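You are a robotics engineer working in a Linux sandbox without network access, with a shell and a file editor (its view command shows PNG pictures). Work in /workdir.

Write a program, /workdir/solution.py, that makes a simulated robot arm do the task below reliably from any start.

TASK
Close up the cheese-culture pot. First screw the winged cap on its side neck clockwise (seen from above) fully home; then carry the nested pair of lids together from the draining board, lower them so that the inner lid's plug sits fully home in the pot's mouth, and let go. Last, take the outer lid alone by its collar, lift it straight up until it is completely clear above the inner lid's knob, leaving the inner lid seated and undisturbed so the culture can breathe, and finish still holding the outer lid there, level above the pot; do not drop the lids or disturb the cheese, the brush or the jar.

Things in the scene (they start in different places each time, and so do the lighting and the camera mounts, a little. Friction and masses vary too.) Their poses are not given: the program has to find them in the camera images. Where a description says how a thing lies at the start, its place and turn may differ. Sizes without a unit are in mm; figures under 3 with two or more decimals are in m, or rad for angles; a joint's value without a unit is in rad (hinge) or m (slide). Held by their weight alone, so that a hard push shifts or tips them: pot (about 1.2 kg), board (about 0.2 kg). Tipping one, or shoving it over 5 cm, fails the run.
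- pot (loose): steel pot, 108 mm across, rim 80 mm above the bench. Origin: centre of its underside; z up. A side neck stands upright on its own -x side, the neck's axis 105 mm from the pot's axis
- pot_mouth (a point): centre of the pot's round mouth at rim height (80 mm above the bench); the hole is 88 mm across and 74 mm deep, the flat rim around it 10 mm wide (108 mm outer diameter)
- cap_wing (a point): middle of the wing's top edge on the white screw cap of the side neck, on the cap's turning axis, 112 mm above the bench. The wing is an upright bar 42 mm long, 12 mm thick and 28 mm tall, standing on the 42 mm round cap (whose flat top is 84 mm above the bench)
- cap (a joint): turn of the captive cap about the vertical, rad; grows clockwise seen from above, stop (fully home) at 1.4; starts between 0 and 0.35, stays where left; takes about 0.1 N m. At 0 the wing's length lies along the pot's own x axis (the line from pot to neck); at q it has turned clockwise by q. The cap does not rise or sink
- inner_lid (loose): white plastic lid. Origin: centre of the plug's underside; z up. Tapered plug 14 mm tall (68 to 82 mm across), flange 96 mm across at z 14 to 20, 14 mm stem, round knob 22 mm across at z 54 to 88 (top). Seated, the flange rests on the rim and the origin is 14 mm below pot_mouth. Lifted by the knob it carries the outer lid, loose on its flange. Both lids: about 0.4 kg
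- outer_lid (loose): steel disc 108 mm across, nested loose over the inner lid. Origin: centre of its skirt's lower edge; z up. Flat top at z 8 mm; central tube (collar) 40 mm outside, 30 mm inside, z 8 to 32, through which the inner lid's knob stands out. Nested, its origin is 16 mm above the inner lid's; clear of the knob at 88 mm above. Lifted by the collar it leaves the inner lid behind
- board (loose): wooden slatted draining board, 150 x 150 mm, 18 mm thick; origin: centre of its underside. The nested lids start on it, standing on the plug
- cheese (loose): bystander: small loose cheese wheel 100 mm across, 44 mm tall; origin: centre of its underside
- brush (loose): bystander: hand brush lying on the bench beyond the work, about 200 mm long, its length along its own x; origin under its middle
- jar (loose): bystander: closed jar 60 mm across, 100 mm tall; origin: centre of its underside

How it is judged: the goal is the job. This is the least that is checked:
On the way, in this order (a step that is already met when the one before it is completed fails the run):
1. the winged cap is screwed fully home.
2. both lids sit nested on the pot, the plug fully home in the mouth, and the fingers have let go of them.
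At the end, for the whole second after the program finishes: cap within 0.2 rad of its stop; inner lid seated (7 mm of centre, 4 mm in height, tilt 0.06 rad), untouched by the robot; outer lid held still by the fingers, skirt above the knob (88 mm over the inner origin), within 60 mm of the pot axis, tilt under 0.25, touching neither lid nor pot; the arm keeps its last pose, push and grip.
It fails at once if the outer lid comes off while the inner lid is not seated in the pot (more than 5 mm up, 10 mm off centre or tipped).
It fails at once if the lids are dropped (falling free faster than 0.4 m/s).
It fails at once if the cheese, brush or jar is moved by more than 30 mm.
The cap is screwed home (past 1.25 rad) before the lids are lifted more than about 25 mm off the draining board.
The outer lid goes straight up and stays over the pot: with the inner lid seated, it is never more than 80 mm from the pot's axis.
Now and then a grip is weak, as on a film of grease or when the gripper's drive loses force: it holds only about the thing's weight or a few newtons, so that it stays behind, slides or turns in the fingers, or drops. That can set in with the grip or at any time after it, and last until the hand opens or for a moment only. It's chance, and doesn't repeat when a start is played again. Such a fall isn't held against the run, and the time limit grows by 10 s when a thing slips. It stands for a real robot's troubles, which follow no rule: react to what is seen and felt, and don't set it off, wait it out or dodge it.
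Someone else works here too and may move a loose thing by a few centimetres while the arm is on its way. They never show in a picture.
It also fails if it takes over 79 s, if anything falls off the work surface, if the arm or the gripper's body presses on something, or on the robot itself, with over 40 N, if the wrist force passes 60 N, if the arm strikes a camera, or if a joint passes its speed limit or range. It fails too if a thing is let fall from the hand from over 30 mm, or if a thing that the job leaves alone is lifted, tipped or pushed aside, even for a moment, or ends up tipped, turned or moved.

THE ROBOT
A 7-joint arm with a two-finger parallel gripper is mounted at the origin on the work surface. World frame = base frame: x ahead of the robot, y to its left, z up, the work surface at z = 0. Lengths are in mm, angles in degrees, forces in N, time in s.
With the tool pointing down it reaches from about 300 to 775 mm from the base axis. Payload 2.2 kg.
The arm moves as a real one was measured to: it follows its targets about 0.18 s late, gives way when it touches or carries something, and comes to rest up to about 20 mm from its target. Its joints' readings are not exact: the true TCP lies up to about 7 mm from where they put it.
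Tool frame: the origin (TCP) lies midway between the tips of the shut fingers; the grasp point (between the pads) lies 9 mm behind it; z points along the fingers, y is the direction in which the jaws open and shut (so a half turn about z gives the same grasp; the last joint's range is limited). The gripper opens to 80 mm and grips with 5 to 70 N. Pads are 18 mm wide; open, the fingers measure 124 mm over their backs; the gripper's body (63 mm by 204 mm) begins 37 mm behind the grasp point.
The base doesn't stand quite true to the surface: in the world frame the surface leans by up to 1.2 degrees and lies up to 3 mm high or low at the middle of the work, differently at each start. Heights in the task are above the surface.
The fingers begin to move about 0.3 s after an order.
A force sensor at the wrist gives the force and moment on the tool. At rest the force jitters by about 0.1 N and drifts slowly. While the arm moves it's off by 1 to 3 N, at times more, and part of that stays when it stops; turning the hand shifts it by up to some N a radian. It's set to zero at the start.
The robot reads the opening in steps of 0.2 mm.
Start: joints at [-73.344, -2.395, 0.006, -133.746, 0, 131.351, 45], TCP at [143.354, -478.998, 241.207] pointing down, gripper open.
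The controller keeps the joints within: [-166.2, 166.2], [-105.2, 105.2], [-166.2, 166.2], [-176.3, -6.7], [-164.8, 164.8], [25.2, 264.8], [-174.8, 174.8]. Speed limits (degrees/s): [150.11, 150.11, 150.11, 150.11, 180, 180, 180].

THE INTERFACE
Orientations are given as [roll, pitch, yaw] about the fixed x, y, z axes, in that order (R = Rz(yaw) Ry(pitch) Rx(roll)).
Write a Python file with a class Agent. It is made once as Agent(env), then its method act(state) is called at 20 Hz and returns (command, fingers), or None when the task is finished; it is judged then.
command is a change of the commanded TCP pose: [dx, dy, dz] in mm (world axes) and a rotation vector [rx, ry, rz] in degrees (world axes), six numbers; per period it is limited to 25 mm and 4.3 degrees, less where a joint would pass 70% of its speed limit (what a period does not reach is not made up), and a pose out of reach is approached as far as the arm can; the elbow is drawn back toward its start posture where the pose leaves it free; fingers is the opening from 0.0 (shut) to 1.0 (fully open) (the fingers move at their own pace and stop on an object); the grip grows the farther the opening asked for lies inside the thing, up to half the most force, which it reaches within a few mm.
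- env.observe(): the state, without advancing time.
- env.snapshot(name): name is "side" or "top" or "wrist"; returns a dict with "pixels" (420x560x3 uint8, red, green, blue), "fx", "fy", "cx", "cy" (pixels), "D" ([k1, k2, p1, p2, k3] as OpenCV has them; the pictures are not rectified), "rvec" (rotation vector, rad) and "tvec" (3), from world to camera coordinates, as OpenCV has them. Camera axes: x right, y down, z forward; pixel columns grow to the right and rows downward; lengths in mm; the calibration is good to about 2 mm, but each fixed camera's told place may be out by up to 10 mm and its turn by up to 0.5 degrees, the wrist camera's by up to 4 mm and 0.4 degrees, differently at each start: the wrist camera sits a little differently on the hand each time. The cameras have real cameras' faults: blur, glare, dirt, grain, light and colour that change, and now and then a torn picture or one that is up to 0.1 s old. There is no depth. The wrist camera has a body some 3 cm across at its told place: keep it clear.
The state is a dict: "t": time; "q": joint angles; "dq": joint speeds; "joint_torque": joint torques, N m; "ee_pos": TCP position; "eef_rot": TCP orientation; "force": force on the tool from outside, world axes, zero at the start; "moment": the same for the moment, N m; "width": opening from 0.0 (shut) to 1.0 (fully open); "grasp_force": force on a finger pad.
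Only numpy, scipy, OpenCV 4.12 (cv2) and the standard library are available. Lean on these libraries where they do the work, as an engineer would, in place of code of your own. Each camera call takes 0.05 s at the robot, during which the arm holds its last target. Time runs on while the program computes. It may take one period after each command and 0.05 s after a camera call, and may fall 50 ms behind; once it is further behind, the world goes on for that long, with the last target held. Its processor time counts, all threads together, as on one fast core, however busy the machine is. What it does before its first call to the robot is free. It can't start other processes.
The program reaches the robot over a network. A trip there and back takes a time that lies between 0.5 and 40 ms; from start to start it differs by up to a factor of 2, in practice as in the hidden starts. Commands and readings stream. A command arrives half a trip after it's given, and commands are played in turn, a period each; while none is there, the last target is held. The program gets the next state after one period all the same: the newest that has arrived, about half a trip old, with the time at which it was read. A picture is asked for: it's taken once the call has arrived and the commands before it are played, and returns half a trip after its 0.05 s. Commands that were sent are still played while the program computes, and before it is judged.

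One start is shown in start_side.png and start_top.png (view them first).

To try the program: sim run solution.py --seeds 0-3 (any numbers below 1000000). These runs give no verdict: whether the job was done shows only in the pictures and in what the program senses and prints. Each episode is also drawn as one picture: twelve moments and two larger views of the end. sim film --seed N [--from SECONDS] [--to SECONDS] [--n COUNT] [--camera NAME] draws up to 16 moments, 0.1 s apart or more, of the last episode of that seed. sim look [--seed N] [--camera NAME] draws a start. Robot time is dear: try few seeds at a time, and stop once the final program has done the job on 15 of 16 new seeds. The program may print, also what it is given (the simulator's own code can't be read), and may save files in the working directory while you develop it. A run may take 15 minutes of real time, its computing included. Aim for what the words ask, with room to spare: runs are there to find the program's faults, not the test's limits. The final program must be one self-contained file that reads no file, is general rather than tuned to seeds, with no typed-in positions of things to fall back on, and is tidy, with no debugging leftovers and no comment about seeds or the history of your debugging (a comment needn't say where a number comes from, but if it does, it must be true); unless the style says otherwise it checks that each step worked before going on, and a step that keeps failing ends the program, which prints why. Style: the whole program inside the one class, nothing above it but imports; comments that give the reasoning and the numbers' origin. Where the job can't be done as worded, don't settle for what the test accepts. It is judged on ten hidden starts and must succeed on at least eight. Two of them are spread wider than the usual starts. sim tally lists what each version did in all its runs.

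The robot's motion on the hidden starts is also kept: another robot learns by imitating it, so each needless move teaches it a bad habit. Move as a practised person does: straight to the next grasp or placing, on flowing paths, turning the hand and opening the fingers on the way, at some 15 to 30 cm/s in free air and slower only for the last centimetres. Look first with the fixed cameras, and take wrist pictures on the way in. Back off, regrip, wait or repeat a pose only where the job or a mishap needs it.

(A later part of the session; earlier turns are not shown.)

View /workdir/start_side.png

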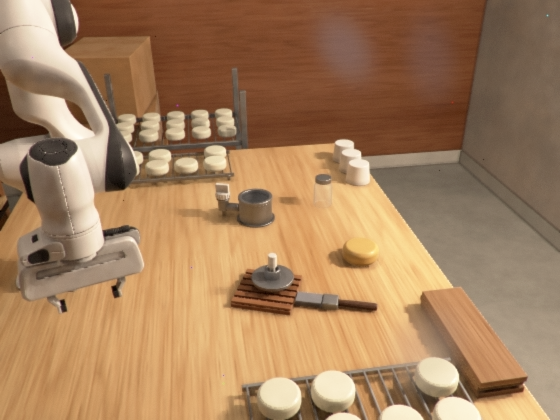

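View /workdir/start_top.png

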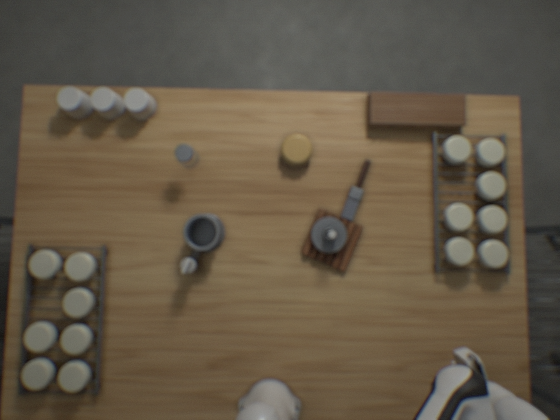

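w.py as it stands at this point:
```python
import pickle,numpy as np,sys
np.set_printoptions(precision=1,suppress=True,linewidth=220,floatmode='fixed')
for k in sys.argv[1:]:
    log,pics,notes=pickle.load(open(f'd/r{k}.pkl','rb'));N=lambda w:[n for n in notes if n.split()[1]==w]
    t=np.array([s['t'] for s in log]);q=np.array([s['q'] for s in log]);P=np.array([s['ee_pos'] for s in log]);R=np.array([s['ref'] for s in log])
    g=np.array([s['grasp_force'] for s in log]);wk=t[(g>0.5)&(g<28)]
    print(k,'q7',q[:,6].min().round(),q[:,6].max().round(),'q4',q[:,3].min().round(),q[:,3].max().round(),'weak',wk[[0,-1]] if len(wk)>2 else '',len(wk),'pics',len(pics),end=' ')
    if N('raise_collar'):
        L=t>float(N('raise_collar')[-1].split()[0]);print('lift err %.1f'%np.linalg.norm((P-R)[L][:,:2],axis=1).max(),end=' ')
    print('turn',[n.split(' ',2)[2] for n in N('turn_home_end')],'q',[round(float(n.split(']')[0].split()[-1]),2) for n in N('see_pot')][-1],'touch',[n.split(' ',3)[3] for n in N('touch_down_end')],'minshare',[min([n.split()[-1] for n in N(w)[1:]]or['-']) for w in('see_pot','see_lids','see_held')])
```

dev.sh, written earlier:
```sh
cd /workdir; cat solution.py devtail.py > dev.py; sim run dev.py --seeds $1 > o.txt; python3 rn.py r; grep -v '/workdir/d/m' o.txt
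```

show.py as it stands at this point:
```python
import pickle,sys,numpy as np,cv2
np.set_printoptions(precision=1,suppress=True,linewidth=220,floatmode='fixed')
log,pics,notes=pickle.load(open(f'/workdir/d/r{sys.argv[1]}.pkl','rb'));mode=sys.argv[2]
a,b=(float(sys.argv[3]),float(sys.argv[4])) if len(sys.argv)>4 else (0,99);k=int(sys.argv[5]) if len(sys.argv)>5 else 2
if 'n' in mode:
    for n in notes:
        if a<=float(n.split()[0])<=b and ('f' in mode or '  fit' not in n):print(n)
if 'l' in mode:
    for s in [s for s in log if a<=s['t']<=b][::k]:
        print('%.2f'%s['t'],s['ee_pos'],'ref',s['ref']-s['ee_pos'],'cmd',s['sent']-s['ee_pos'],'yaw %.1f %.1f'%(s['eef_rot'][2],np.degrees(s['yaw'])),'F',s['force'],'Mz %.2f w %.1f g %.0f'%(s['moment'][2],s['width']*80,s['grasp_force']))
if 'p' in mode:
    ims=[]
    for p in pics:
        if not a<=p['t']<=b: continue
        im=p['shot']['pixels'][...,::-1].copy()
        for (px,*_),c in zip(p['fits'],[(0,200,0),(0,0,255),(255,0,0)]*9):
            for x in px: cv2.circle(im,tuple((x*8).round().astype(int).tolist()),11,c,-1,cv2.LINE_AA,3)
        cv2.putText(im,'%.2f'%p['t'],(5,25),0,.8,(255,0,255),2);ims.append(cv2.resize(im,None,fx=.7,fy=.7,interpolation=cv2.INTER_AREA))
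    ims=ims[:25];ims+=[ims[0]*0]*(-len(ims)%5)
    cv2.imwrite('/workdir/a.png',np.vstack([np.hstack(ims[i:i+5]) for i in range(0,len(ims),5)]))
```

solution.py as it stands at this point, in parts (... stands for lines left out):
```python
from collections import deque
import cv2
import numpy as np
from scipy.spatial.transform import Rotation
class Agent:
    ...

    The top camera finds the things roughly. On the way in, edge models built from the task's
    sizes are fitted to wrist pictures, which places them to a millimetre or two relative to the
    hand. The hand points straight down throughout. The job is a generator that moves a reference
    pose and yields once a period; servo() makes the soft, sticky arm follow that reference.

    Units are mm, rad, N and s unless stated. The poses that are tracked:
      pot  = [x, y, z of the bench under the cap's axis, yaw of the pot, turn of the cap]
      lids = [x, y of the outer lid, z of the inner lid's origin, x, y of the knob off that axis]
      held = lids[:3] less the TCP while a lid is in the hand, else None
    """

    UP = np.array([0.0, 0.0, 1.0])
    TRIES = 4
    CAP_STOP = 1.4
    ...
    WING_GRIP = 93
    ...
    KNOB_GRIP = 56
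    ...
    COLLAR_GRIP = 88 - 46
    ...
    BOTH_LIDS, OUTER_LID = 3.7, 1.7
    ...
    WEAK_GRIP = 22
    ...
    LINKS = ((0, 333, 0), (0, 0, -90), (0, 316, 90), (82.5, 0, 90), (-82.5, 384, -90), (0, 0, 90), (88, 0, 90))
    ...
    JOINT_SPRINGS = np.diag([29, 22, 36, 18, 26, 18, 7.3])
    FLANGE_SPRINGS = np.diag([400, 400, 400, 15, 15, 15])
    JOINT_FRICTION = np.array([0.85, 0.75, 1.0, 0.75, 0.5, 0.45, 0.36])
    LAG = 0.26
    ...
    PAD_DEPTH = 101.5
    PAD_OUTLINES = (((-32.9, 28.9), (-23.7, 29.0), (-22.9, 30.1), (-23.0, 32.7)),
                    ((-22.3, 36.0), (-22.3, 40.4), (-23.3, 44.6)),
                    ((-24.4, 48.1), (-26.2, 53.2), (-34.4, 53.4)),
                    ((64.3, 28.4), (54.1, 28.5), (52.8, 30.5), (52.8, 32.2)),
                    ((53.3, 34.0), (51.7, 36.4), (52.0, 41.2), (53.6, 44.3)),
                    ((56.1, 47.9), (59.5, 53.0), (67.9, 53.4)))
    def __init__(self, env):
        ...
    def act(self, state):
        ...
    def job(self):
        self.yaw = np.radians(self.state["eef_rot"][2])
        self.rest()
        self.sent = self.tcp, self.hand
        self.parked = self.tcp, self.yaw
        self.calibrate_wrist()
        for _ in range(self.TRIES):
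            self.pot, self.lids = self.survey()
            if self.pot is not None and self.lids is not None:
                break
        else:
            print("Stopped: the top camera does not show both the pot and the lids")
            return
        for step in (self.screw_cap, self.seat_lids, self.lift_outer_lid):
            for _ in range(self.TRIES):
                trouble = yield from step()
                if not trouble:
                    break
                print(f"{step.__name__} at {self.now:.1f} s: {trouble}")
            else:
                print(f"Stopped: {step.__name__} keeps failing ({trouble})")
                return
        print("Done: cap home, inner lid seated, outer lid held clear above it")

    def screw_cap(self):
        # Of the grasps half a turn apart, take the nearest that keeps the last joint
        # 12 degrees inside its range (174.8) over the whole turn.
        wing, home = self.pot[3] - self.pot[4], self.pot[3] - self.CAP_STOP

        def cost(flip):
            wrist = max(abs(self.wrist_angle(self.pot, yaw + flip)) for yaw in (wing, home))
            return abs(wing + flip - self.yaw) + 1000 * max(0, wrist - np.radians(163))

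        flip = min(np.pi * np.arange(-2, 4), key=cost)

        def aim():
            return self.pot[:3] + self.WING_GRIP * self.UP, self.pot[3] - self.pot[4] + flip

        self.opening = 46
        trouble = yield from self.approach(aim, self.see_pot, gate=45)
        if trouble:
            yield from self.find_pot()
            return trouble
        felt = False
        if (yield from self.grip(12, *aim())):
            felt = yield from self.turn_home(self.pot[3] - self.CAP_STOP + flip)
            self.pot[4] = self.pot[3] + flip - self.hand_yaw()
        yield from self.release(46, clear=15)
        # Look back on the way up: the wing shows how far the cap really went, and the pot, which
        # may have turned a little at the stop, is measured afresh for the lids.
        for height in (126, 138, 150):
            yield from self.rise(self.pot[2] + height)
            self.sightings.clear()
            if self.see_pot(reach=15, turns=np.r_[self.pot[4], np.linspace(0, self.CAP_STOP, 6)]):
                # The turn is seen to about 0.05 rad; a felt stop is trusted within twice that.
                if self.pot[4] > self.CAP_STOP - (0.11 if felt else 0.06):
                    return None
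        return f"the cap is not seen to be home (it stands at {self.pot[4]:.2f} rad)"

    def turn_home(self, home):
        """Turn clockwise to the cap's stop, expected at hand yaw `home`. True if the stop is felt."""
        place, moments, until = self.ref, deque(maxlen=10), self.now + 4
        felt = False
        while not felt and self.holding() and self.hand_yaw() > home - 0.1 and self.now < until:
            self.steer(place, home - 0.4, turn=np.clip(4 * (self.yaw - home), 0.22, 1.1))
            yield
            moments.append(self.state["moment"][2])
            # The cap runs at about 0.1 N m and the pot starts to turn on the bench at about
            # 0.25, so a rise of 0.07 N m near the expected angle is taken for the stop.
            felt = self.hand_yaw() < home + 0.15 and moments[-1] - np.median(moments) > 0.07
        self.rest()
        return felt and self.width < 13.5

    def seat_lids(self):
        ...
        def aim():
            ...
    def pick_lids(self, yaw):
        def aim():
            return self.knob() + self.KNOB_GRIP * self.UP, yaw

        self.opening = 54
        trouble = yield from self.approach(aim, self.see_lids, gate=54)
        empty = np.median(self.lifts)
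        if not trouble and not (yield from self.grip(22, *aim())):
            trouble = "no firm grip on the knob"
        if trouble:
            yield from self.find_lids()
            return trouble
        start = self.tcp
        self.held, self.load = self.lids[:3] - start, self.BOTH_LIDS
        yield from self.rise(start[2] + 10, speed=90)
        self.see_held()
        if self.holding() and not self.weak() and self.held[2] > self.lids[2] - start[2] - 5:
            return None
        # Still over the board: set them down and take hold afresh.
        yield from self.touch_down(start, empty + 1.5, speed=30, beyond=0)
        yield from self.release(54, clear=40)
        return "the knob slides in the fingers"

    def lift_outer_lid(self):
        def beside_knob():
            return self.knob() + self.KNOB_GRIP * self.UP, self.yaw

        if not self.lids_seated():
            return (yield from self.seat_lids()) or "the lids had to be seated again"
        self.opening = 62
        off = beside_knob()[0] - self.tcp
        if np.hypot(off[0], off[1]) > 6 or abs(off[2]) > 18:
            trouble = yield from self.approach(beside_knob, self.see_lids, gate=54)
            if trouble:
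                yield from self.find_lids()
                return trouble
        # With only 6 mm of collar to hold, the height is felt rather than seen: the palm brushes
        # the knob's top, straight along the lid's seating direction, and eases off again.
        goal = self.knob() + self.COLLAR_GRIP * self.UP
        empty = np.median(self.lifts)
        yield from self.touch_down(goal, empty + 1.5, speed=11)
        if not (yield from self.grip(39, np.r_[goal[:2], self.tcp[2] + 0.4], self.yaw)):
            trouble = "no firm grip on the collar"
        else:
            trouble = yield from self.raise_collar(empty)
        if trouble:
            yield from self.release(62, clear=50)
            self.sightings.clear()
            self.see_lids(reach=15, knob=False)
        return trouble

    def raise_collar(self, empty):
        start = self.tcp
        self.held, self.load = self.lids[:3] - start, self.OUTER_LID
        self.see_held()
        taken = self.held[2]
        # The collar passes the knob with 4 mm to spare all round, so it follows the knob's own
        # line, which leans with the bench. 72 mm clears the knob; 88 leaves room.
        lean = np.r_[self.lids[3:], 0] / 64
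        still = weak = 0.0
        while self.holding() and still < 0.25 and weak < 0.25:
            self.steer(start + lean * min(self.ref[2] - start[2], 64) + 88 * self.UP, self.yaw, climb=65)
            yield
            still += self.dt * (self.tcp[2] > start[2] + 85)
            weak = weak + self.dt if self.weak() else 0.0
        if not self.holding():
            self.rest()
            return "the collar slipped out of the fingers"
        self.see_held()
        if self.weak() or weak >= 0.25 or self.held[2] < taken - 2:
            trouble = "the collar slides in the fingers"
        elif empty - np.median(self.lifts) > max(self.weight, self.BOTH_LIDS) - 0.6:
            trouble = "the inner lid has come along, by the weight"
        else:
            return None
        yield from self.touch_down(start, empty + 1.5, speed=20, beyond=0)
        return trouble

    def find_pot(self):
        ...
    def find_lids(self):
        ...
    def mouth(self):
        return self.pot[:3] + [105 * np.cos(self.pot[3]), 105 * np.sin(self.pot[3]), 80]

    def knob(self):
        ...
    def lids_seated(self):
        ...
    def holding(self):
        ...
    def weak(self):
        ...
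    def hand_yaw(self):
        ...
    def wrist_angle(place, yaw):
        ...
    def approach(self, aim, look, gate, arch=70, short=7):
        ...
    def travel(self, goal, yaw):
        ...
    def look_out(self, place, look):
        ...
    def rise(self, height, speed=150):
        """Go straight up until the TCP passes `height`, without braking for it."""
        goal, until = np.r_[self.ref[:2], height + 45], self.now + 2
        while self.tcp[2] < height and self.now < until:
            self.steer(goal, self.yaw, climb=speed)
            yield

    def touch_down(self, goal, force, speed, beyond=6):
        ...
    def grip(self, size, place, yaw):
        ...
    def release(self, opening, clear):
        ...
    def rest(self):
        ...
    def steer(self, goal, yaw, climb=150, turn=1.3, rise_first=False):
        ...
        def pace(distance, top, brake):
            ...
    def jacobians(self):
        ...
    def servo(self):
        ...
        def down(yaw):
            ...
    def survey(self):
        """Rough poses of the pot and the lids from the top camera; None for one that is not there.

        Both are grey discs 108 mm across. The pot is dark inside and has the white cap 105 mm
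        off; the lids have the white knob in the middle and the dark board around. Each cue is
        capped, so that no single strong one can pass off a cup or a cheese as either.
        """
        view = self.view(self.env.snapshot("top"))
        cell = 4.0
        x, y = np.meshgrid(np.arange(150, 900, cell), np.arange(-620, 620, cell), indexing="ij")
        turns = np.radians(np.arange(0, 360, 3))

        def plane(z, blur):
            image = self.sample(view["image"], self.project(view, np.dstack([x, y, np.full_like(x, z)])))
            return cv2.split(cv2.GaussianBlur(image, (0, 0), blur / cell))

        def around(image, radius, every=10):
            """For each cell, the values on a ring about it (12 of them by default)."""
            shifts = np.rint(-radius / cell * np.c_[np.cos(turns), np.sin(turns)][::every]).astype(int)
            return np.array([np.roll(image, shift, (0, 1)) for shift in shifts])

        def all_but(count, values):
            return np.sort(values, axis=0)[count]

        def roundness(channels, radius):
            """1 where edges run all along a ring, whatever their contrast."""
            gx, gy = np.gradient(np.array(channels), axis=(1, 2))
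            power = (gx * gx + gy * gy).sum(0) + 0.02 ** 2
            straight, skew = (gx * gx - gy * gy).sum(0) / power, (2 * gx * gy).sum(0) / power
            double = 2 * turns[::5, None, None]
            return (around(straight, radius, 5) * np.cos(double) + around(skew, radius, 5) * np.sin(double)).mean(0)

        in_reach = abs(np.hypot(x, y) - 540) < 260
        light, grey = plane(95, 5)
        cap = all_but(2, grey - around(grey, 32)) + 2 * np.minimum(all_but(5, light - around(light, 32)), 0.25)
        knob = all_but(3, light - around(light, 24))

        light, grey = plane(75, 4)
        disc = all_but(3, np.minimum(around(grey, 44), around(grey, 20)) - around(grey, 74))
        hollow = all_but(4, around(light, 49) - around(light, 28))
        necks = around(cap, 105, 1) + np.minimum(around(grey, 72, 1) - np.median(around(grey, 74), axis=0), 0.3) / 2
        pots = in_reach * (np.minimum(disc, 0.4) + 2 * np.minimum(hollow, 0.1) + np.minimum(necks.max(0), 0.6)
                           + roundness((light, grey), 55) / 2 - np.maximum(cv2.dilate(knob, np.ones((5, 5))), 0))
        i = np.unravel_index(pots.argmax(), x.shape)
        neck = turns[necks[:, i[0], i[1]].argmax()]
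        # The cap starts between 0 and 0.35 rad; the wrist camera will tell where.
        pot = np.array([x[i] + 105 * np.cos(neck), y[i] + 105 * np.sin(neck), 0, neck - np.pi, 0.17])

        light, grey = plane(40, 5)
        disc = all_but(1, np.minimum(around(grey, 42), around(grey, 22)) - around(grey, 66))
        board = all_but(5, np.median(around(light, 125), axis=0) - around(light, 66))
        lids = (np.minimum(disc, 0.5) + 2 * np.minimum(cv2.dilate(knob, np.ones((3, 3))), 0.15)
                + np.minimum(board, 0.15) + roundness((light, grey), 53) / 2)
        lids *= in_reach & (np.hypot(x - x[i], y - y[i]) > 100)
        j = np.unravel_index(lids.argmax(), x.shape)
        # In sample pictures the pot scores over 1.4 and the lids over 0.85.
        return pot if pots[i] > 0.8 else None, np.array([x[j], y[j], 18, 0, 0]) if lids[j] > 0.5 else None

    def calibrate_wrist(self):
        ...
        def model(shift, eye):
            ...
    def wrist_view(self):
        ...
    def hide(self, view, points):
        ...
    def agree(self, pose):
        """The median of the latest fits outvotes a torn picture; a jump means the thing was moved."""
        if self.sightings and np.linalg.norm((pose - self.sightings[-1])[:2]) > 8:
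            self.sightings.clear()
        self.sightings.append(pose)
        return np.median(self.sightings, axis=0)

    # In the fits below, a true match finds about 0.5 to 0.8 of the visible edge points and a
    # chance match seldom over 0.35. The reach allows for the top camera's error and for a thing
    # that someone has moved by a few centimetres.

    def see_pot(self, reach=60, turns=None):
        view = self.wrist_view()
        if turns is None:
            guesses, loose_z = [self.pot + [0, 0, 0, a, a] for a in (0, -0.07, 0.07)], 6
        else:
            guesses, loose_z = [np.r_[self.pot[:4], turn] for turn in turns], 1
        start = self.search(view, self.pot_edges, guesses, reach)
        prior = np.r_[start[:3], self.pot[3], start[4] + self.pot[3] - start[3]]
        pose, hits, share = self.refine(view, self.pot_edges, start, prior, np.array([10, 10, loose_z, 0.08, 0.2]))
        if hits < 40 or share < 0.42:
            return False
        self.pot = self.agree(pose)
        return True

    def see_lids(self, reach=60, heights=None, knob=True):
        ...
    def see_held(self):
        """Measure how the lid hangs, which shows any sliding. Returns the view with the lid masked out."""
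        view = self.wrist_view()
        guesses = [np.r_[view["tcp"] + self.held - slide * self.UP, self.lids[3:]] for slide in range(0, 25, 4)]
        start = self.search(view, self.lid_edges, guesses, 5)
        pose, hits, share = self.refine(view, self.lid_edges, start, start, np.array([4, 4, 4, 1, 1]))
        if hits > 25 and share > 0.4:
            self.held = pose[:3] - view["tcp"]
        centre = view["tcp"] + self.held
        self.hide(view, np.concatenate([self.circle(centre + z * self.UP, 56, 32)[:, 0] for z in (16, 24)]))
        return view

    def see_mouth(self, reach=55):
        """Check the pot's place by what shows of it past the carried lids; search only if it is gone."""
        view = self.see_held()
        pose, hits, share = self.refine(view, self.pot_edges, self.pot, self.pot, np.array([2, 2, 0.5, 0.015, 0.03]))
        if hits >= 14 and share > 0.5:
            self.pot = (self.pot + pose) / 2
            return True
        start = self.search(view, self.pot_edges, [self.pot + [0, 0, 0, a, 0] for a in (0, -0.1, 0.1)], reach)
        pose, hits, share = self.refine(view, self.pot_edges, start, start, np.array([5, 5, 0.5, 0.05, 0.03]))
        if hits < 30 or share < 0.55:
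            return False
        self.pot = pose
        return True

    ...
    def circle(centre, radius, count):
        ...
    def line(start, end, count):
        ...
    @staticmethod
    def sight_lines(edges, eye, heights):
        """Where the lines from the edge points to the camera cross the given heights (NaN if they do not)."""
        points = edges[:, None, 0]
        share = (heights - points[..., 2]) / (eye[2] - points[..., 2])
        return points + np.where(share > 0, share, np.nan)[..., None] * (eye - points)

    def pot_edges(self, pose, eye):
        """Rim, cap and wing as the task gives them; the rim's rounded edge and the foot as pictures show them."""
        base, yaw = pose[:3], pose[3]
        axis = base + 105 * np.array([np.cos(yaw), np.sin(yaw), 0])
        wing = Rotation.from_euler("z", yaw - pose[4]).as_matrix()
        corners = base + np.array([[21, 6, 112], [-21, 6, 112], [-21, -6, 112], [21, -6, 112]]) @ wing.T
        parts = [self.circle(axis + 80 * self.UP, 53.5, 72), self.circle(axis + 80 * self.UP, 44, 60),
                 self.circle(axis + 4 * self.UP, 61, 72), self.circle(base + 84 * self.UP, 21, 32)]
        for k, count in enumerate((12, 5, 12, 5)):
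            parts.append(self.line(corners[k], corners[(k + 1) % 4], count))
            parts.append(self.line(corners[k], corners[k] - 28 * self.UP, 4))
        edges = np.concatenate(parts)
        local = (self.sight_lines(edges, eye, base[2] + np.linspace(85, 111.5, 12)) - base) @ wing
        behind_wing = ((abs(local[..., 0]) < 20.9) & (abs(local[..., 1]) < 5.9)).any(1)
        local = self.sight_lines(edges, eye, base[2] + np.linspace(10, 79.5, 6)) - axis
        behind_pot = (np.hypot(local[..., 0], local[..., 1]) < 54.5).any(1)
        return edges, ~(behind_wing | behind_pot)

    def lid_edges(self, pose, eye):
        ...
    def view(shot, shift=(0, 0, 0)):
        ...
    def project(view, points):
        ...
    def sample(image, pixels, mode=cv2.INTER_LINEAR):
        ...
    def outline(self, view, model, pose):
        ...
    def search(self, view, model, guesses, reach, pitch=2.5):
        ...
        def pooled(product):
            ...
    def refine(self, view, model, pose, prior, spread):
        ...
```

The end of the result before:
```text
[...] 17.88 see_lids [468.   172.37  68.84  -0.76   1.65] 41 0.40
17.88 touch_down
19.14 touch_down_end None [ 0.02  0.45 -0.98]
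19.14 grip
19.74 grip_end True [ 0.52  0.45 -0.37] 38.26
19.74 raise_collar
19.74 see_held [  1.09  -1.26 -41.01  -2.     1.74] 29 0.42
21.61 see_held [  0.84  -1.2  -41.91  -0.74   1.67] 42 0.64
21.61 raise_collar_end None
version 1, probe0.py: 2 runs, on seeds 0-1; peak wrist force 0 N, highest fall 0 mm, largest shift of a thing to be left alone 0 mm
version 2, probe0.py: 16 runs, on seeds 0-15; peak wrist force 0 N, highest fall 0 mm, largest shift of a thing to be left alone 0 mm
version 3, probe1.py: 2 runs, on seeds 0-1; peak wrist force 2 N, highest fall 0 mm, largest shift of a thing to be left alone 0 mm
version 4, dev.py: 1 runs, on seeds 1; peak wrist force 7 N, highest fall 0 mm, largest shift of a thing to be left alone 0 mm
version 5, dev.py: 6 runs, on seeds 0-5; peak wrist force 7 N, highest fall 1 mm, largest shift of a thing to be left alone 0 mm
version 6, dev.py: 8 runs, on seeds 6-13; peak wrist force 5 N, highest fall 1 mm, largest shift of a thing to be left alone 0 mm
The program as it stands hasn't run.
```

```bash
cd /workdir; cat > big.py <<'E'
import pickle,sys,numpy as np,cv2
ims=[]
for a in sys.argv[1:]:
    k,t=a.split(':');pics=pickle.load(open(f'/workdir/d/r{k}.pkl','rb'))[1];p=min(pics,key=lambda p:abs(p['t']-float(t)))
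    im=p['shot']['pixels'][...,::-1].copy()
    for (px,*_),c in zip(p['fits'],[(0,200,0),(0,0,255),(255,0,0)]*9):
        for x in px: cv2.circle(im,tuple((x*8).round().astype(int).tolist()),8,c,-1,cv2.LINE_AA,3)
    cv2.putText(im,a,(5,25),0,.8,(255,0,255),2);ims.append(im)
ims+=[ims[0]*0]*(-len(ims)%3)
cv2.imwrite('/workdir/a.png',np.vstack([np.hstack(ims[i:i+3]) for i in range(0,len(ims),3)]))
E
python3 big.py 7:4.06 7:8.28 7:8.51 12:4.11 12:8.28 12:15.89 12:17.88 11:7 9:7
```

View /workdir/a.png

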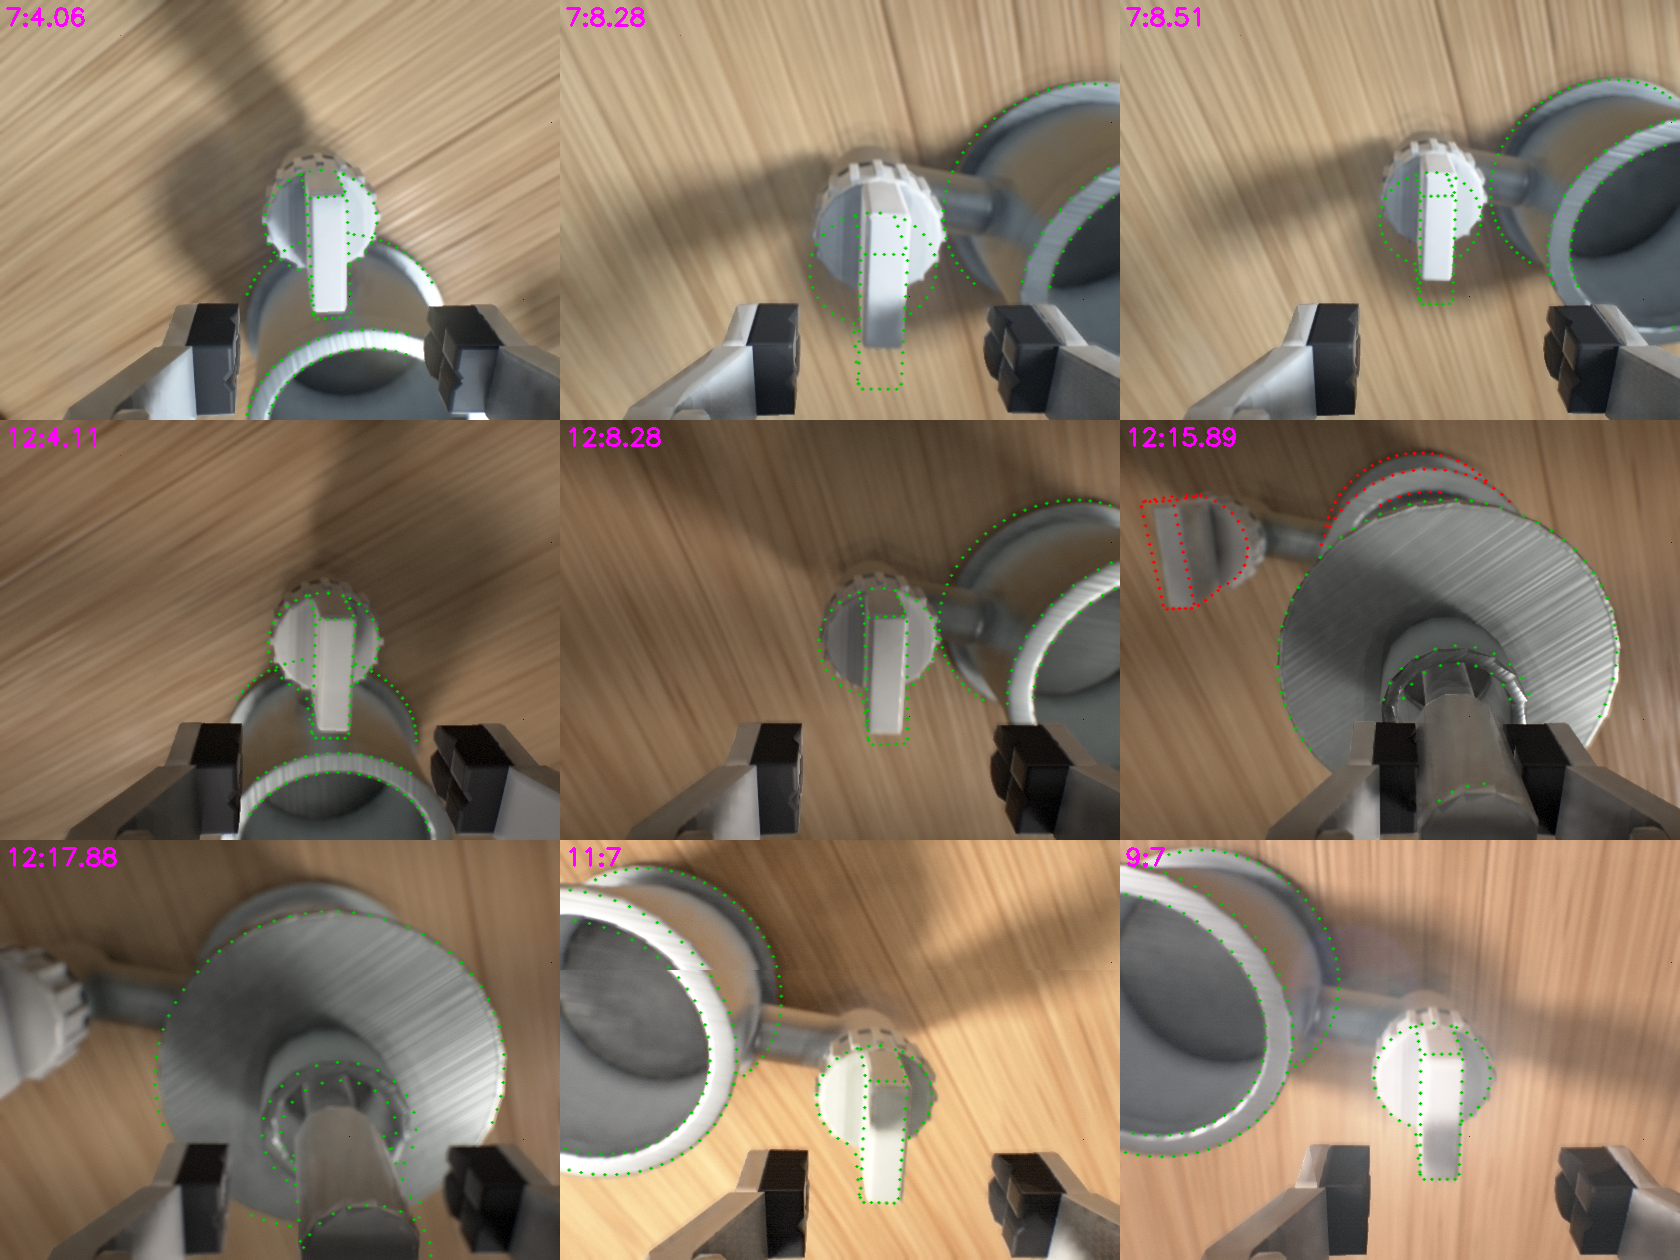

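```bash
cd /workdir; cat > cal.py <<'E'
import pickle,numpy as np,cv2,sys
from solution import *
np.set_printoptions(precision=2,suppress=True,linewidth=200)
A=Agent(None)
def model(pose,eye,self=A):
        base, yaw = pose[:3], pose[3];ro,ri,rf,rc,wl,ww=pose[7:]
        axis = base + 105 * np.array([np.cos(yaw), np.sin(yaw), 0])
        wing = Rotation.from_euler("z", yaw - pose[4]).as_matrix()
        corners = base + np.array([[wl, ww, 112], [-wl, ww, 112], [-wl, -ww, 112], [wl, -ww, 112]]) @ wing.T
        parts = [self.circle(axis + 80 * self.UP, ro, 72), self.circle(axis + 80 * self.UP, ri, 60),
                 self.circle(axis + 4 * self.UP, rf, 72), self.circle(base + 84 * self.UP, rc, 32)]
        for k, count in enumerate((12, 5, 12, 5)):
            parts.append(self.line(corners[k], corners[(k + 1) % 4], count))
            parts.append(self.line(corners[k], corners[k] - 28 * self.UP, 4))
        edges = np.concatenate(parts)
        c=base+[0,0,96];edges[:,0]+=np.cross([pose[5],pose[6],0],edges[:,0]-c)
        return edges,A.pot_edges(pose[:5],eye)[1]
D=[];dims=np.array([53.5,44,61,21,21,6.])
for k in range(6,14):
    log,pics,notes=pickle.load(open(f'd/r{k}.pkl','rb'));print(k)
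    for p in pics[2:]:
        if [f[1] for f in p['fits']]!=['pot_edges']: continue
        v=A.view(p['shot'],p['shift']);v['free']=np.unpackbits(p['free']).reshape(420,560);g=p['fits'][0][3]
        s=A.search(v,A.pot_edges,[g[0]+[0,0,0,a,a] for a in np.arange(-.12,.13,.03)],12,1.5)
        r0=A.refine(v,A.pot_edges,s,s,np.array([10,10,6,.08,.2]))
        s=np.r_[r0[0],0,0,dims];r=A.refine(v,model,s,s,np.array([10,10,6,.08,.2,.015,.015,1,1,1,1,1,.5]))
        print('  %.1f'%p['t'],g[0],'%.2f'%g[2],r0[0],'%.2f'%r0[2],r[0][:5],np.degrees(r[0][5:7]),'%.2f'%r[2]);D.append(r[0][7:])
print(np.mean(D,0),np.std(D,0))
E
python3 cal.py
```

```text
6
  2.1 [ 545.48 -194.62    0.4    -0.16    0.19] 0.65 [ 545.6  -194.49    0.5    -0.28    0.07] 0.67 [ 545.54 -194.46    0.53   -0.27    0.04] [-0.54  0.24] 0.88
  2.4 [ 544.99 -196.79    5.03   -0.18    0.15] 0.79 [ 544.96 -196.8     5.15   -0.18    0.15] 0.77 [ 544.89 -196.85    5.4    -0.18    0.16] [-0.13  0.33] 0.80
  2.7 [ 544.62 -195.95    6.01   -0.18    0.12] 0.67 [ 544.69 -195.93    6.16   -0.18    0.12] 0.62 [ 544.55 -195.78    5.81   -0.18    0.15] [-0.68 -0.09] 0.78
  3.0 [ 544.51 -195.55    6.1    -0.19    0.13] 0.80 [ 544.5  -195.55    6.16   -0.19    0.13] 0.81 [ 544.5  -195.3     5.7    -0.18    0.15] [-0.88 -0.15] 0.81
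  6.9 [ 544.95 -192.56    7.52   -0.21    1.42] 0.57 [ 545.09 -193.25    8.62   -0.2     1.42] 0.57 [ 545.18 -194.57   10.57   -0.2     1.41] [0.34 0.04] 0.72
7
  3.2 [536.02 169.59   7.24  -0.39   0.22] 0.53 [534.94 169.64   8.83  -0.39   0.23] 0.54 [534.52 170.22   8.12  -0.39   0.21] [ 0.25 -1.8 ] 0.77
  3.5 [534.66 170.28   9.77  -0.39   0.2 ] 0.62 [534.43 170.34  10.11  -0.39   0.2 ] 0.62 [534.78 170.52   8.05  -0.4    0.2 ] [ 0.66 -1.79] 0.84
  3.8 [535.41 170.87   7.1   -0.36   0.12] 0.67 [535.53 170.87   6.94  -0.36   0.12] 0.62 [535.17 171.49   6.19  -0.37   0.13] [ 0.46 -1.45] 0.75
  4.1 [534.13 170.61   9.13  -0.38   0.14] 0.58 [533.67 170.59   9.71  -0.38   0.15] 0.60 [534.17 170.63   7.29  -0.38   0.16] [ 0.62 -1.71] 0.80
  8.3 [532.12 163.64   8.98  -0.38   1.49] 0.38 [537.36 179.22  12.29  -0.52   1.32] 0.52 [536.96 177.83  10.21  -0.51   1.36] [-0.32 -1.74] 0.72
  8.4 [533.56 165.19   8.76  -0.4    1.45] 0.40 [537.51 174.63   9.43  -0.5    1.32] 0.50 [537.13 173.96   7.93  -0.49   1.32] [-0.   -1.62] 0.77
  8.5 [534.01 165.45   8.75  -0.4    1.45] 0.43 [537.82 174.47   9.45  -0.49   1.33] 0.52 [537.71 172.62   6.5   -0.48   1.41] [-0.01 -1.5 ] 0.82
8
  2.2 [ 587.73 -269.91   -1.62    0.37    0.15] 0.84 [ 587.67 -269.94   -2.32    0.25    0.03] 0.84 [ 587.72 -269.82   -2.75    0.25    0.03] [-0.12 -0.05] 0.92
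  2.5 [ 589.04 -268.73    8.34    0.41    0.16] 0.51 [ 589.25 -268.39    9.85    0.42    0.16] 0.59 [ 588.99 -267.92    8.66    0.41    0.14] [-0.46 -0.1 ] 0.57
  2.7 [ 587.07 -268.72    4.09    0.39    0.15] 0.73 [ 587.08 -268.73    3.91    0.39    0.15] 0.75 [ 587.24 -268.45    3.13    0.39    0.14] [-0.61 -0.24] 0.77
  3.0 [ 595.35 -255.05    2.45    0.38    0.13] 0.63 [ 595.34 -255.06    2.38    0.38    0.13] 0.60 [ 595.74 -255.4     2.15    0.39    0.15] [-0.82 -0.32] 0.68
  3.3 [ 595.24 -254.17    0.29    0.38    0.15] 0.59 [ 595.26 -254.17    0.38    0.38    0.16] 0.60 [ 595.43 -254.31    0.67    0.39    0.17] [-0.52 -0.21] 0.71
  7.4 [ 594.28 -255.72    2.16    0.37    1.38] 0.69 [ 594.38 -255.95    2.5     0.38    1.38] 0.68 [ 593.85 -255.58    2.31    0.38    1.4 ] [-0.56 -0.24] 0.78
9
  1.7 [ 388.79 -210.61    1.05   -0.22    0.15] 0.59 [ 390.56 -211.18    6.63   -0.18    0.12] 0.48 [ 390.09 -211.75    6.9    -0.17    0.14] [-0.79 -0.19] 0.72
  2.0 [ 389.9  -211.86    6.     -0.17    0.2 ] 0.70 [ 389.94 -211.88    6.36   -0.17    0.2 ] 0.69 [ 390.08 -211.99    5.7    -0.17    0.18] [-1.03 -0.03] 0.72
  2.3 [ 371.21 -224.92    3.42   -0.13    0.23] 0.40 [ 368.97 -225.19    0.46   -0.16    0.23] 0.37 [ 369.67 -225.96    1.37   -0.14    0.32] [-0.01 -0.07] 0.42
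  2.5 [ 369.29 -221.08    1.32   -0.18    0.17] 0.61 [ 369.3  -221.08    1.33   -0.18    0.17] 0.62 [ 370.45 -220.93    3.21   -0.17    0.16] [-1.17 -0.27] 0.84
  2.8 [ 369.7  -220.3     4.61   -0.18    0.16] 0.51 [ 369.85 -220.23    5.1    -0.18    0.16] 0.53 [ 370.49 -220.12    6.02   -0.18    0.16] [-0.54 -0.21] 0.79
  3.3 [ 369.69 -219.97    4.15   -0.18    0.14] 0.61 [ 369.68 -219.97    4.22   -0.19    0.14] 0.62 [ 370.42 -220.36    5.26   -0.18    0.15] [-0.72 -0.15] 0.71
  7.1 [ 370.96 -220.95    4.7    -0.18    1.38] 0.56 [ 370.99 -221.19    5.08   -0.18    1.37] 0.60 [ 370.63 -220.51    4.51   -0.18    1.39] [-1.08 -0.27] 0.76
10
  2.2 [ 491.67 -126.87    3.01   -0.49    0.21] 0.69 [ 491.54 -127.07    3.19   -0.49    0.22] 0.69 [ 491.   -127.21    3.62   -0.49    0.22] [-0.45  0.03] 0.83
  2.4 [ 491.84 -126.91    4.59   -0.5     0.23] 0.60 [ 491.79 -126.92    4.68   -0.5     0.22] 0.60 [ 491.51 -127.64    4.03   -0.48    0.25] [-0.59  0.27] 0.75
  2.7 [ 491.04 -127.      4.67   -0.49    0.21] 0.66 [ 491.05 -127.02    4.75   -0.49    0.21] 0.65 [ 491.06 -127.02    4.69   -0.49    0.24] [-0.59 -0.71] 0.82
  3.0 [ 490.89 -126.55    5.01   -0.5     0.21] 0.70 [ 490.91 -126.56    5.04   -0.5     0.21] 0.68 [ 490.54 -126.22    4.22   -0.49    0.24] [-0.56  0.17] 0.79
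  6.9 [ 492.89 -125.04    4.24   -0.51    1.39] 0.78 [ 492.95 -124.95    4.13   -0.51    1.39] 0.77 [ 492.47 -124.83    4.04   -0.52    1.4 ] [-0.32 -0.32] 0.84
11
  2.3 [ 565.77 -187.23    2.14   -0.66    0.02] 0.58 [ 565.69 -187.38    2.54   -0.66    0.02] 0.54 [ 564.92 -187.36    1.53   -0.66    0.03] [-0.84 -0.69] 0.82
  2.5 [ 568.7  -183.79   -5.09   -0.68    0.02] 0.53 [ 568.75 -183.64   -5.66   -0.68    0.03] 0.52 [ 569.04 -183.39   -5.95   -0.69    0.01] [-1.11  0.1 ] 0.70
  2.8 [ 565.16 -186.48    1.28   -0.67    0.05] 0.55 [ 565.18 -186.47    1.27   -0.67    0.06] 0.57 [ 565.01 -186.63    1.35   -0.66    0.05] [-0.71 -0.68] 0.78
  3.1 [ 564.96 -186.09    1.56   -0.67    0.01] 0.65 [ 564.93 -186.07    1.47   -0.67    0.01] 0.66 [ 564.82 -186.06    1.01   -0.67    0.03] [-0.66  0.37] 0.79
  7.2 [ 567.74 -183.55    6.13   -0.69    1.41] 0.36 [ 566.76 -185.12    8.55   -0.68    1.41] 0.64 [ 566.3  -185.46    9.67   -0.68    1.42] [-0.22  0.04] 0.71
  7.4 [ 566.72 -185.29    1.83   -0.68    1.41] 0.68 [ 566.69 -185.34    1.98   -0.68    1.41] 0.71 [ 566.86 -184.44    1.38   -0.69    1.41] [-0.78 -0.5 ] 0.83
12
  3.3 [371.61 220.57   6.75  -0.45   0.08] 0.60 [371.41 220.51   7.18  -0.45   0.07] 0.59 [370.53 220.62   7.35  -0.45   0.08] [-0.47 -0.14] 0.68
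  3.6 [371.31 221.09   7.19  -0.45   0.07] 0.63 [371.21 221.11   7.32  -0.45   0.08] 0.61 [373.06 222.24   2.5   -0.46   0.06] [-0.48 -1.54] 0.86
  3.8 [371.58 222.36   5.34  -0.45   0.08] 0.58 [371.61 222.32   5.31  -0.45   0.08] 0.57 [371.86 223.22   3.8   -0.45   0.08] [-0.72 -1.3 ] 0.82
  4.1 [372.   222.58   3.55  -0.44   0.09] 0.64 [372.03 222.72   3.54  -0.45   0.08] 0.60 [374.39 223.27  -1.34  -0.45   0.08] [-0.3  -1.64] 0.80
  8.3 [372.42 224.77   4.1   -0.49   1.34] 0.49 [373.2  223.12   1.27  -0.49   1.32] 0.50 [373.41 223.18  -1.01  -0.49   1.37] [-0.47 -1.67] 0.85
13
  3.6 [526.75 269.4    9.08  -0.35   0.06] 0.71 [526.63 269.41   9.25  -0.35   0.06] 0.72 [529.14 269.65   6.    -0.36   0.04] [ 0.48 -0.67] 0.83
  3.9 [526.9  270.08   8.91  -0.34   0.01] 0.69 [526.75 270.02   9.08  -0.34   0.01] 0.68 [527.23 269.73   8.46  -0.34   0.04] [ 0.32 -0.35] 0.82
  4.1 [529.21 269.87   4.58  -0.34   0.04] 0.81 [529.24 269.85   4.55  -0.34   0.04] 0.81 [528.88 269.95   4.61  -0.34   0.04] [ 0.44 -0.37] 0.88
  8.4 [527.82 271.63   7.95  -0.4    1.32] 0.51 [528.23 270.25   6.19  -0.39   1.34] 0.57 [528.25 270.58   5.6   -0.39   1.36] [ 0.27 -0.91] 0.77
[53.53 44.22 60.71 21.07 20.72  5.61] [0.3  0.27 0.34 0.34 0.47 0.19]
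```

```bash
cd /workdir; cat > edit2.py <<'E'
s=open('solution.py').read()
def rep(a,b):
    global s
    assert s.count(a)==1,a
    s=s.replace(a,b)
def between(a,b,new):
    global s
    i=s.index(a);j=s.index(b,i);s=s[:i]+new+s[j:]
rep("yaw of the pot, turn of the cap]","yaw of the pot, turn of the cap, lean about x, y]")
rep("neck - np.pi, 0.17])","neck - np.pi, 0.17, 0, 0])")
rep("self.hand_yaw() > home - 0.1 and","self.hand_yaw() > home - 0.2 and")
rep("home - 0.4, turn","home - 0.5, turn")
rep("        # Look back on the way up: the wing shows how far the cap really went, and the pot, which\n        # may have turned a little at the stop, is measured afresh for the lids.\n",
    "        # Look back on the way up: the wing shows how far the cap really went, and the pot, which\n        # may have been dragged round by a few degrees, is measured afresh for the lids.\n")
rep("self.see_pot(reach=15, turns=np.r_[self.pot[4], np.linspace(0, self.CAP_STOP, 6)])","self.see_pot(reach=12, turned=True)")
rep('''        return self.pot[:3] + [105 * np.cos(self.pot[3]), 105 * np.sin(self.pot[3]), 80]
''','''        return self.leaning(self.pot, self.pot[:3] + [105 * np.cos(self.pot[3]), 105 * np.sin(self.pot[3]), 80])
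''')
between("    def see_pot(self","        if hits < 40 or share < 0.42:",'''    def see_pot(self, reach=60, turned=False):
        """The pot's yaw is unsure by a few degrees; so is the wing's, unless it may have stayed behind."""
        view = self.wrist_view()
        changes = [(a, a) for a in (0, -0.07, 0.07)]
        if turned:
            changes += [(a, a) for a in (-0.04, -0.11, -0.15, -0.2)] + [(0, -a) for a in np.arange(0.2, 1.5, 0.2)]
        start = self.search(view, self.pot_edges, [self.pot + [0, 0, 0, *c, 0, 0] for c in changes], reach)
        # Where the pot is out of the picture, the prior keeps its yaw without turning the wing.
        prior = start + (self.pot[3] - start[3]) * np.array([0, 0, 0, 1, 1, 0, 0])
        spread = np.array([10, 10, 2 if turned else 6, 0.08, 0.2, 0.012, 0.012])
        pose, hits, share = self.refine(view, self.pot_edges, start, prior, spread)
''')
rep("if hits < 40 or share < 0.42:","if hits < 40 or share < 0.48:")
rep("        pose, hits, share = self.refine(view, self.pot_edges, self.pot, self.pot, np.array([2, 2, 0.5, 0.015, 0.03]))\n",
    "        spread = np.array([2, 2, 0.5, 0.015, 0.03, 0.003, 0.003])\n        pose, hits, share = self.refine(view, self.pot_edges, self.pot, self.pot, spread)\n")
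rep("[self.pot + [0, 0, 0, a, 0] for a in (0, -0.1, 0.1)], reach)","[self.pot + [0, 0, 0, a, 0, 0, 0] for a in (0, -0.1, 0.1)], reach)")
rep("start, start, np.array([5, 5, 0.5, 0.05, 0.03]))","start, start, spread * [3, 3, 1, 3, 1, 1, 1])")
rep('''        """Rim, cap and wing as the task gives them; the rim's rounded edge and the foot as pictures show them."""''',
    '''        """Rim, foot, cap and wing. The foot, and the task's sizes less their rounded edges, are fitted to pictures."""''')
rep("np.array([[21, 6, 112], [-21, 6, 112], [-21, -6, 112], [21, -6, 112]]) @ wing.T","(np.array([[1, 1, 1], [-1, 1, 1], [-1, -1, 1], [1, -1, 1]]) * [20.7, 5.6, 112]) @ wing.T")
rep("80 * self.UP, 44, 60)","80 * self.UP, 44.2, 60)");rep("61, 72)","60.7, 72)")
rep("< 20.9) & (abs(local[..., 1]) < 5.9)","< 20.6) & (abs(local[..., 1]) < 5.5)")
rep("        return edges, ~(behind_wing | behind_pot)","        edges[:, 0] = self.leaning(pose, edges[:, 0])\n        return edges, ~(behind_wing | behind_pot)")
rep("    def pot_edges(self",'''    def leaning(self, pot, points):
        """Points of an upright pot, tilted with the bench about the place where the wing is gripped."""
        return points + np.cross([pot[5], pot[6], 0], points - pot[:3] - self.WING_GRIP * self.UP)

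    def pot_edges(self''')
rep("a true match finds about 0.5 to 0.8 of the visible edge points and a\n    # chance match seldom over 0.35.","a true match finds about 0.5 to 0.85 of the visible edge points and a\n    # chance match seldom over 0.4.")
rep("range(0, 25, 4)","range(0, 33, 4)")
rep('''        # Still over the board: set them down and take hold afresh.
        yield from self.touch_down(start, empty + 1.5, speed=30, beyond=0)
''','''        # Still over the board: set the lids down, unless they have stayed there, and take hold afresh.
        if self.holding() and self.tcp[2] + self.held[2] > self.lids[2] + 3:
            yield from self.touch_down(self.lids[:3] - self.held, empty + 1.5, speed=25, beyond=2)
''')
rep('''        """Go straight up until the TCP passes `height`, without braking for it."""''','''        """Go straight up until the TCP passes `height`, without braking for it, or a grip gives way."""''')
rep("while self.tcp[2] < height and self.now < until:","while self.tcp[2] < height and self.now < until and not (self.held is not None and self.weak()):")
rep("            self.rest()\n            return \"the collar slipped","            return \"the collar slipped")
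rep("        taken = self.held[2]\n","        taken = min(self.held[2], -self.COLLAR_GRIP)\n")
rep("        if not (yield from self.grip(39,","        self.lids[2] = min(self.lids[2] + 3, self.tcp[2] - self.COLLAR_GRIP)\n        if not (yield from self.grip(39,")
rep("72 mm clears the knob; 88 leaves room.","72 mm clears the knob; 86 leaves room.");rep("+ 88 * self.UP, self.yaw, climb=65","+ 86 * self.UP, self.yaw, climb=65");rep("start[2] + 85)","start[2] + 83)")
rep("yield from self.touch_down(start, empty + 1.5, speed=20, beyond=0)","yield from self.touch_down(np.r_[start[:2], self.lids[2] - self.held[2]], empty + 1.5, speed=20, beyond=2)")
open('solution.py','w').write(s)
E
python3 edit2.py; python3 - <<'E'
import pickle,numpy as np
np.set_printoptions(precision=0,suppress=True)
for k,t in((2,2.8),(3,2.6),(8,2.8),(9,2.2),(13,3.4)):
    log,_,n=pickle.load(open(f'/workdir/d/r{k}.pkl','rb'));s=min(log,key=lambda s:abs(s['t']-t));g=next(s for s in log if s['grasp_force']>20);print(k,s['ee_pos']-g['ee_pos'])
E
bash dev.sh 14-21 | grep -v -e drawn -e printed; python3 w.py $(seq 14 21)
```

```text
2 [-31.   4.  76.]
3 [ -60. -126.  118.]
8 [-22. -15.  72.]
9 [ 6.  5. 72.]
13 [ -48. -102.  106.]
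seed 14: ran (20.03 s, 0.12 s of it while the program computed)
  peaks (forces smoothed over 0.04 s; joint_speed as a share of its limit): {'wrist_N': 5.58, 'joint_speed': 0.32}
    Done: cap home, inner lid seated, outer lid held clear above it
seed 15: ran (21.57 s, 0.16 s of it while the program computed)
  peaks (forces smoothed over 0.04 s; joint_speed as a share of its limit): {'wrist_N': 4.54, 'joint_speed': 0.32}
    seat_lids at 10.9 s: the knob slides in the fingers
    Done: cap home, inner lid seated, outer lid held clear above it
seed 16: ran (22.09 s, 0.15 s of it while the program computed)
  peaks (forces smoothed over 0.04 s; joint_speed as a share of its limit): {'wrist_N': 4.81, 'joint_speed': 0.32}; upsets: ['pot was moved 20 mm at 1.9 s']
    Done: cap home, inner lid seated, outer lid held clear above it
seed 17: ran (20.1 s, 0.17 s of it while the program computed)
  peaks (forces smoothed over 0.04 s; joint_speed as a share of its limit): {'wrist_N': 4.77, 'joint_speed': 0.33}
    Done: cap home, inner lid seated, outer lid held clear above it
seed 18: ran (21.5 s, 0.13 s of it while the program computed)
  peaks (forces smoothed over 0.04 s; joint_speed as a share of its limit): {'wrist_N': 4.84, 'joint_speed': 0.33}; upsets: ['pot was moved 35 mm at 3.3 s']
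    Done: cap home, inner lid seated, outer lid held clear above it
seed 19: ran (23.53 s, 0.07 s of it while the program computed)
  peaks (forces smoothed over 0.04 s; joint_speed as a share of its limit): {'wrist_N': 5.62, 'joint_speed': 0.32}
    seat_lids at 12.9 s: the knob slides in the fingers
    Done: cap home, inner lid seated, outer lid held clear above it
seed 20: ran (19.94 s, 0.07 s of it while the program computed)
  peaks (forces smoothed over 0.04 s; joint_speed as a share of its limit): {'wrist_N': 4.73, 'joint_speed': 0.33}; upsets: ['pot was moved 26 mm at 2.7 s']
    Done: cap home, inner lid seated, outer lid held clear above it
seed 21: ran (39.86 s, 0.12 s of it while the program computed)
  peaks (forces smoothed over 0.04 s; joint_speed as a share of its limit): {'wrist_N': 6.86, 'joint_speed': 0.33}
    lift_outer_lid at 20.6 s: the collar slides in the fingers
    lift_outer_lid at 26.8 s: the inner lid has come along, by the weight
    lift_outer_lid at 32.6 s: the inner lid has come along, by the weight
    lift_outer_lid at 38.5 s: the inner lid has come along, by the weight
    Stopped: lift_outer_lid keeps failing (the inner lid has come along, by the weight)
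8 run
14 q7 3.0 119.0 q4 -142.0 -83.0 weak  2 pics 20 lift err 1.8 turn ['True 0.73'] q -0.03 touch ['[ 0.78  1.38 -4.42]', '[ 0.35  0.42 -0.6 ]'] minshare ['0.59', '0.60', '0.61']
15 q7 36.0 157.0 q4 -145.0 -102.0 weak [ 4.2 16.1] 5 pics 23 lift err 1.8 turn ['True -1.01'] q -0.02 touch ['[ 0.25  0.7  -0.63]', '[ 0.17 -0.14 -0.68]'] minshare ['0.60', '0.56', '0.53']
16 q7 -10.0 131.0 q4 -135.0 -77.0 weak [ 3.8 16.7] 3 pics 20 lift err 1.3 turn ['True 0.78'] q -0.01 touch ['[1.84 0.77 2.15]', '[ 0.75 -0.01 -0.45]'] minshare ['0.57', '0.55', '0.66']
17 q7 20.0 158.0 q4 -150.0 -117.0 weak  2 pics 20 lift err 2.0 turn ['True -0.61'] q -0.01 touch ['[1.26 1.45 0.57]', '[0.4  0.72 0.01]'] minshare ['0.68', '0.57', '0.56']
18 q7 -69.0 45.0 q4 -164.0 -123.0 weak  2 pics 21 lift err 2.3 turn ['True -3.83'] q -0.05 touch ['[ 1.33 -0.73 -0.58]', '[ 0.32 -0.31 -0.88]'] minshare ['0.65', '0.40', '0.47']
19 q7 -65.0 45.0 q4 -161.0 -100.0 weak [ 5.2 12.6] 10 pics 22 lift err 1.6 turn ['True -3.90'] q -0.04 touch ['[ 0.48 -0.97 -5.96]', '[ 0.3  -0.68 -1.86]'] minshare ['0.74', '0.47', '0.53']
20 q7 11.0 136.0 q4 -157.0 -112.0 weak  0 pics 20 lift err 2.3 turn ['True -1.17'] q -0.03 touch ['[ 0.73 -0.53  0.43]', '[ 0.48 -0.29 -1.3 ]'] minshare ['0.70', '0.47', '0.46']
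21 q7 31.0 157.0 q4 -142.0 -96.0 weak [ 4.0 32.4] 99 pics 30 lift err 1.5 turn ['True -1.13'] q -0.0 touch ['[ 1.52  1.48 -3.01]', '[ 0.44 -0.18 -0.13]', '[ 0.04  0.16 -2.41]', '[-0.26 -0.22 -0.05]', '[0.09 0.14 0.56]', '[ 0.03 -0.13 -0.04]', '[ 0.06 -0.01  0.54]', '[ 0.32 -0.23  0.01]', '[ 0.13 -0.36  0.53]'] minshare ['0.56', '0.41', '0.46']
```

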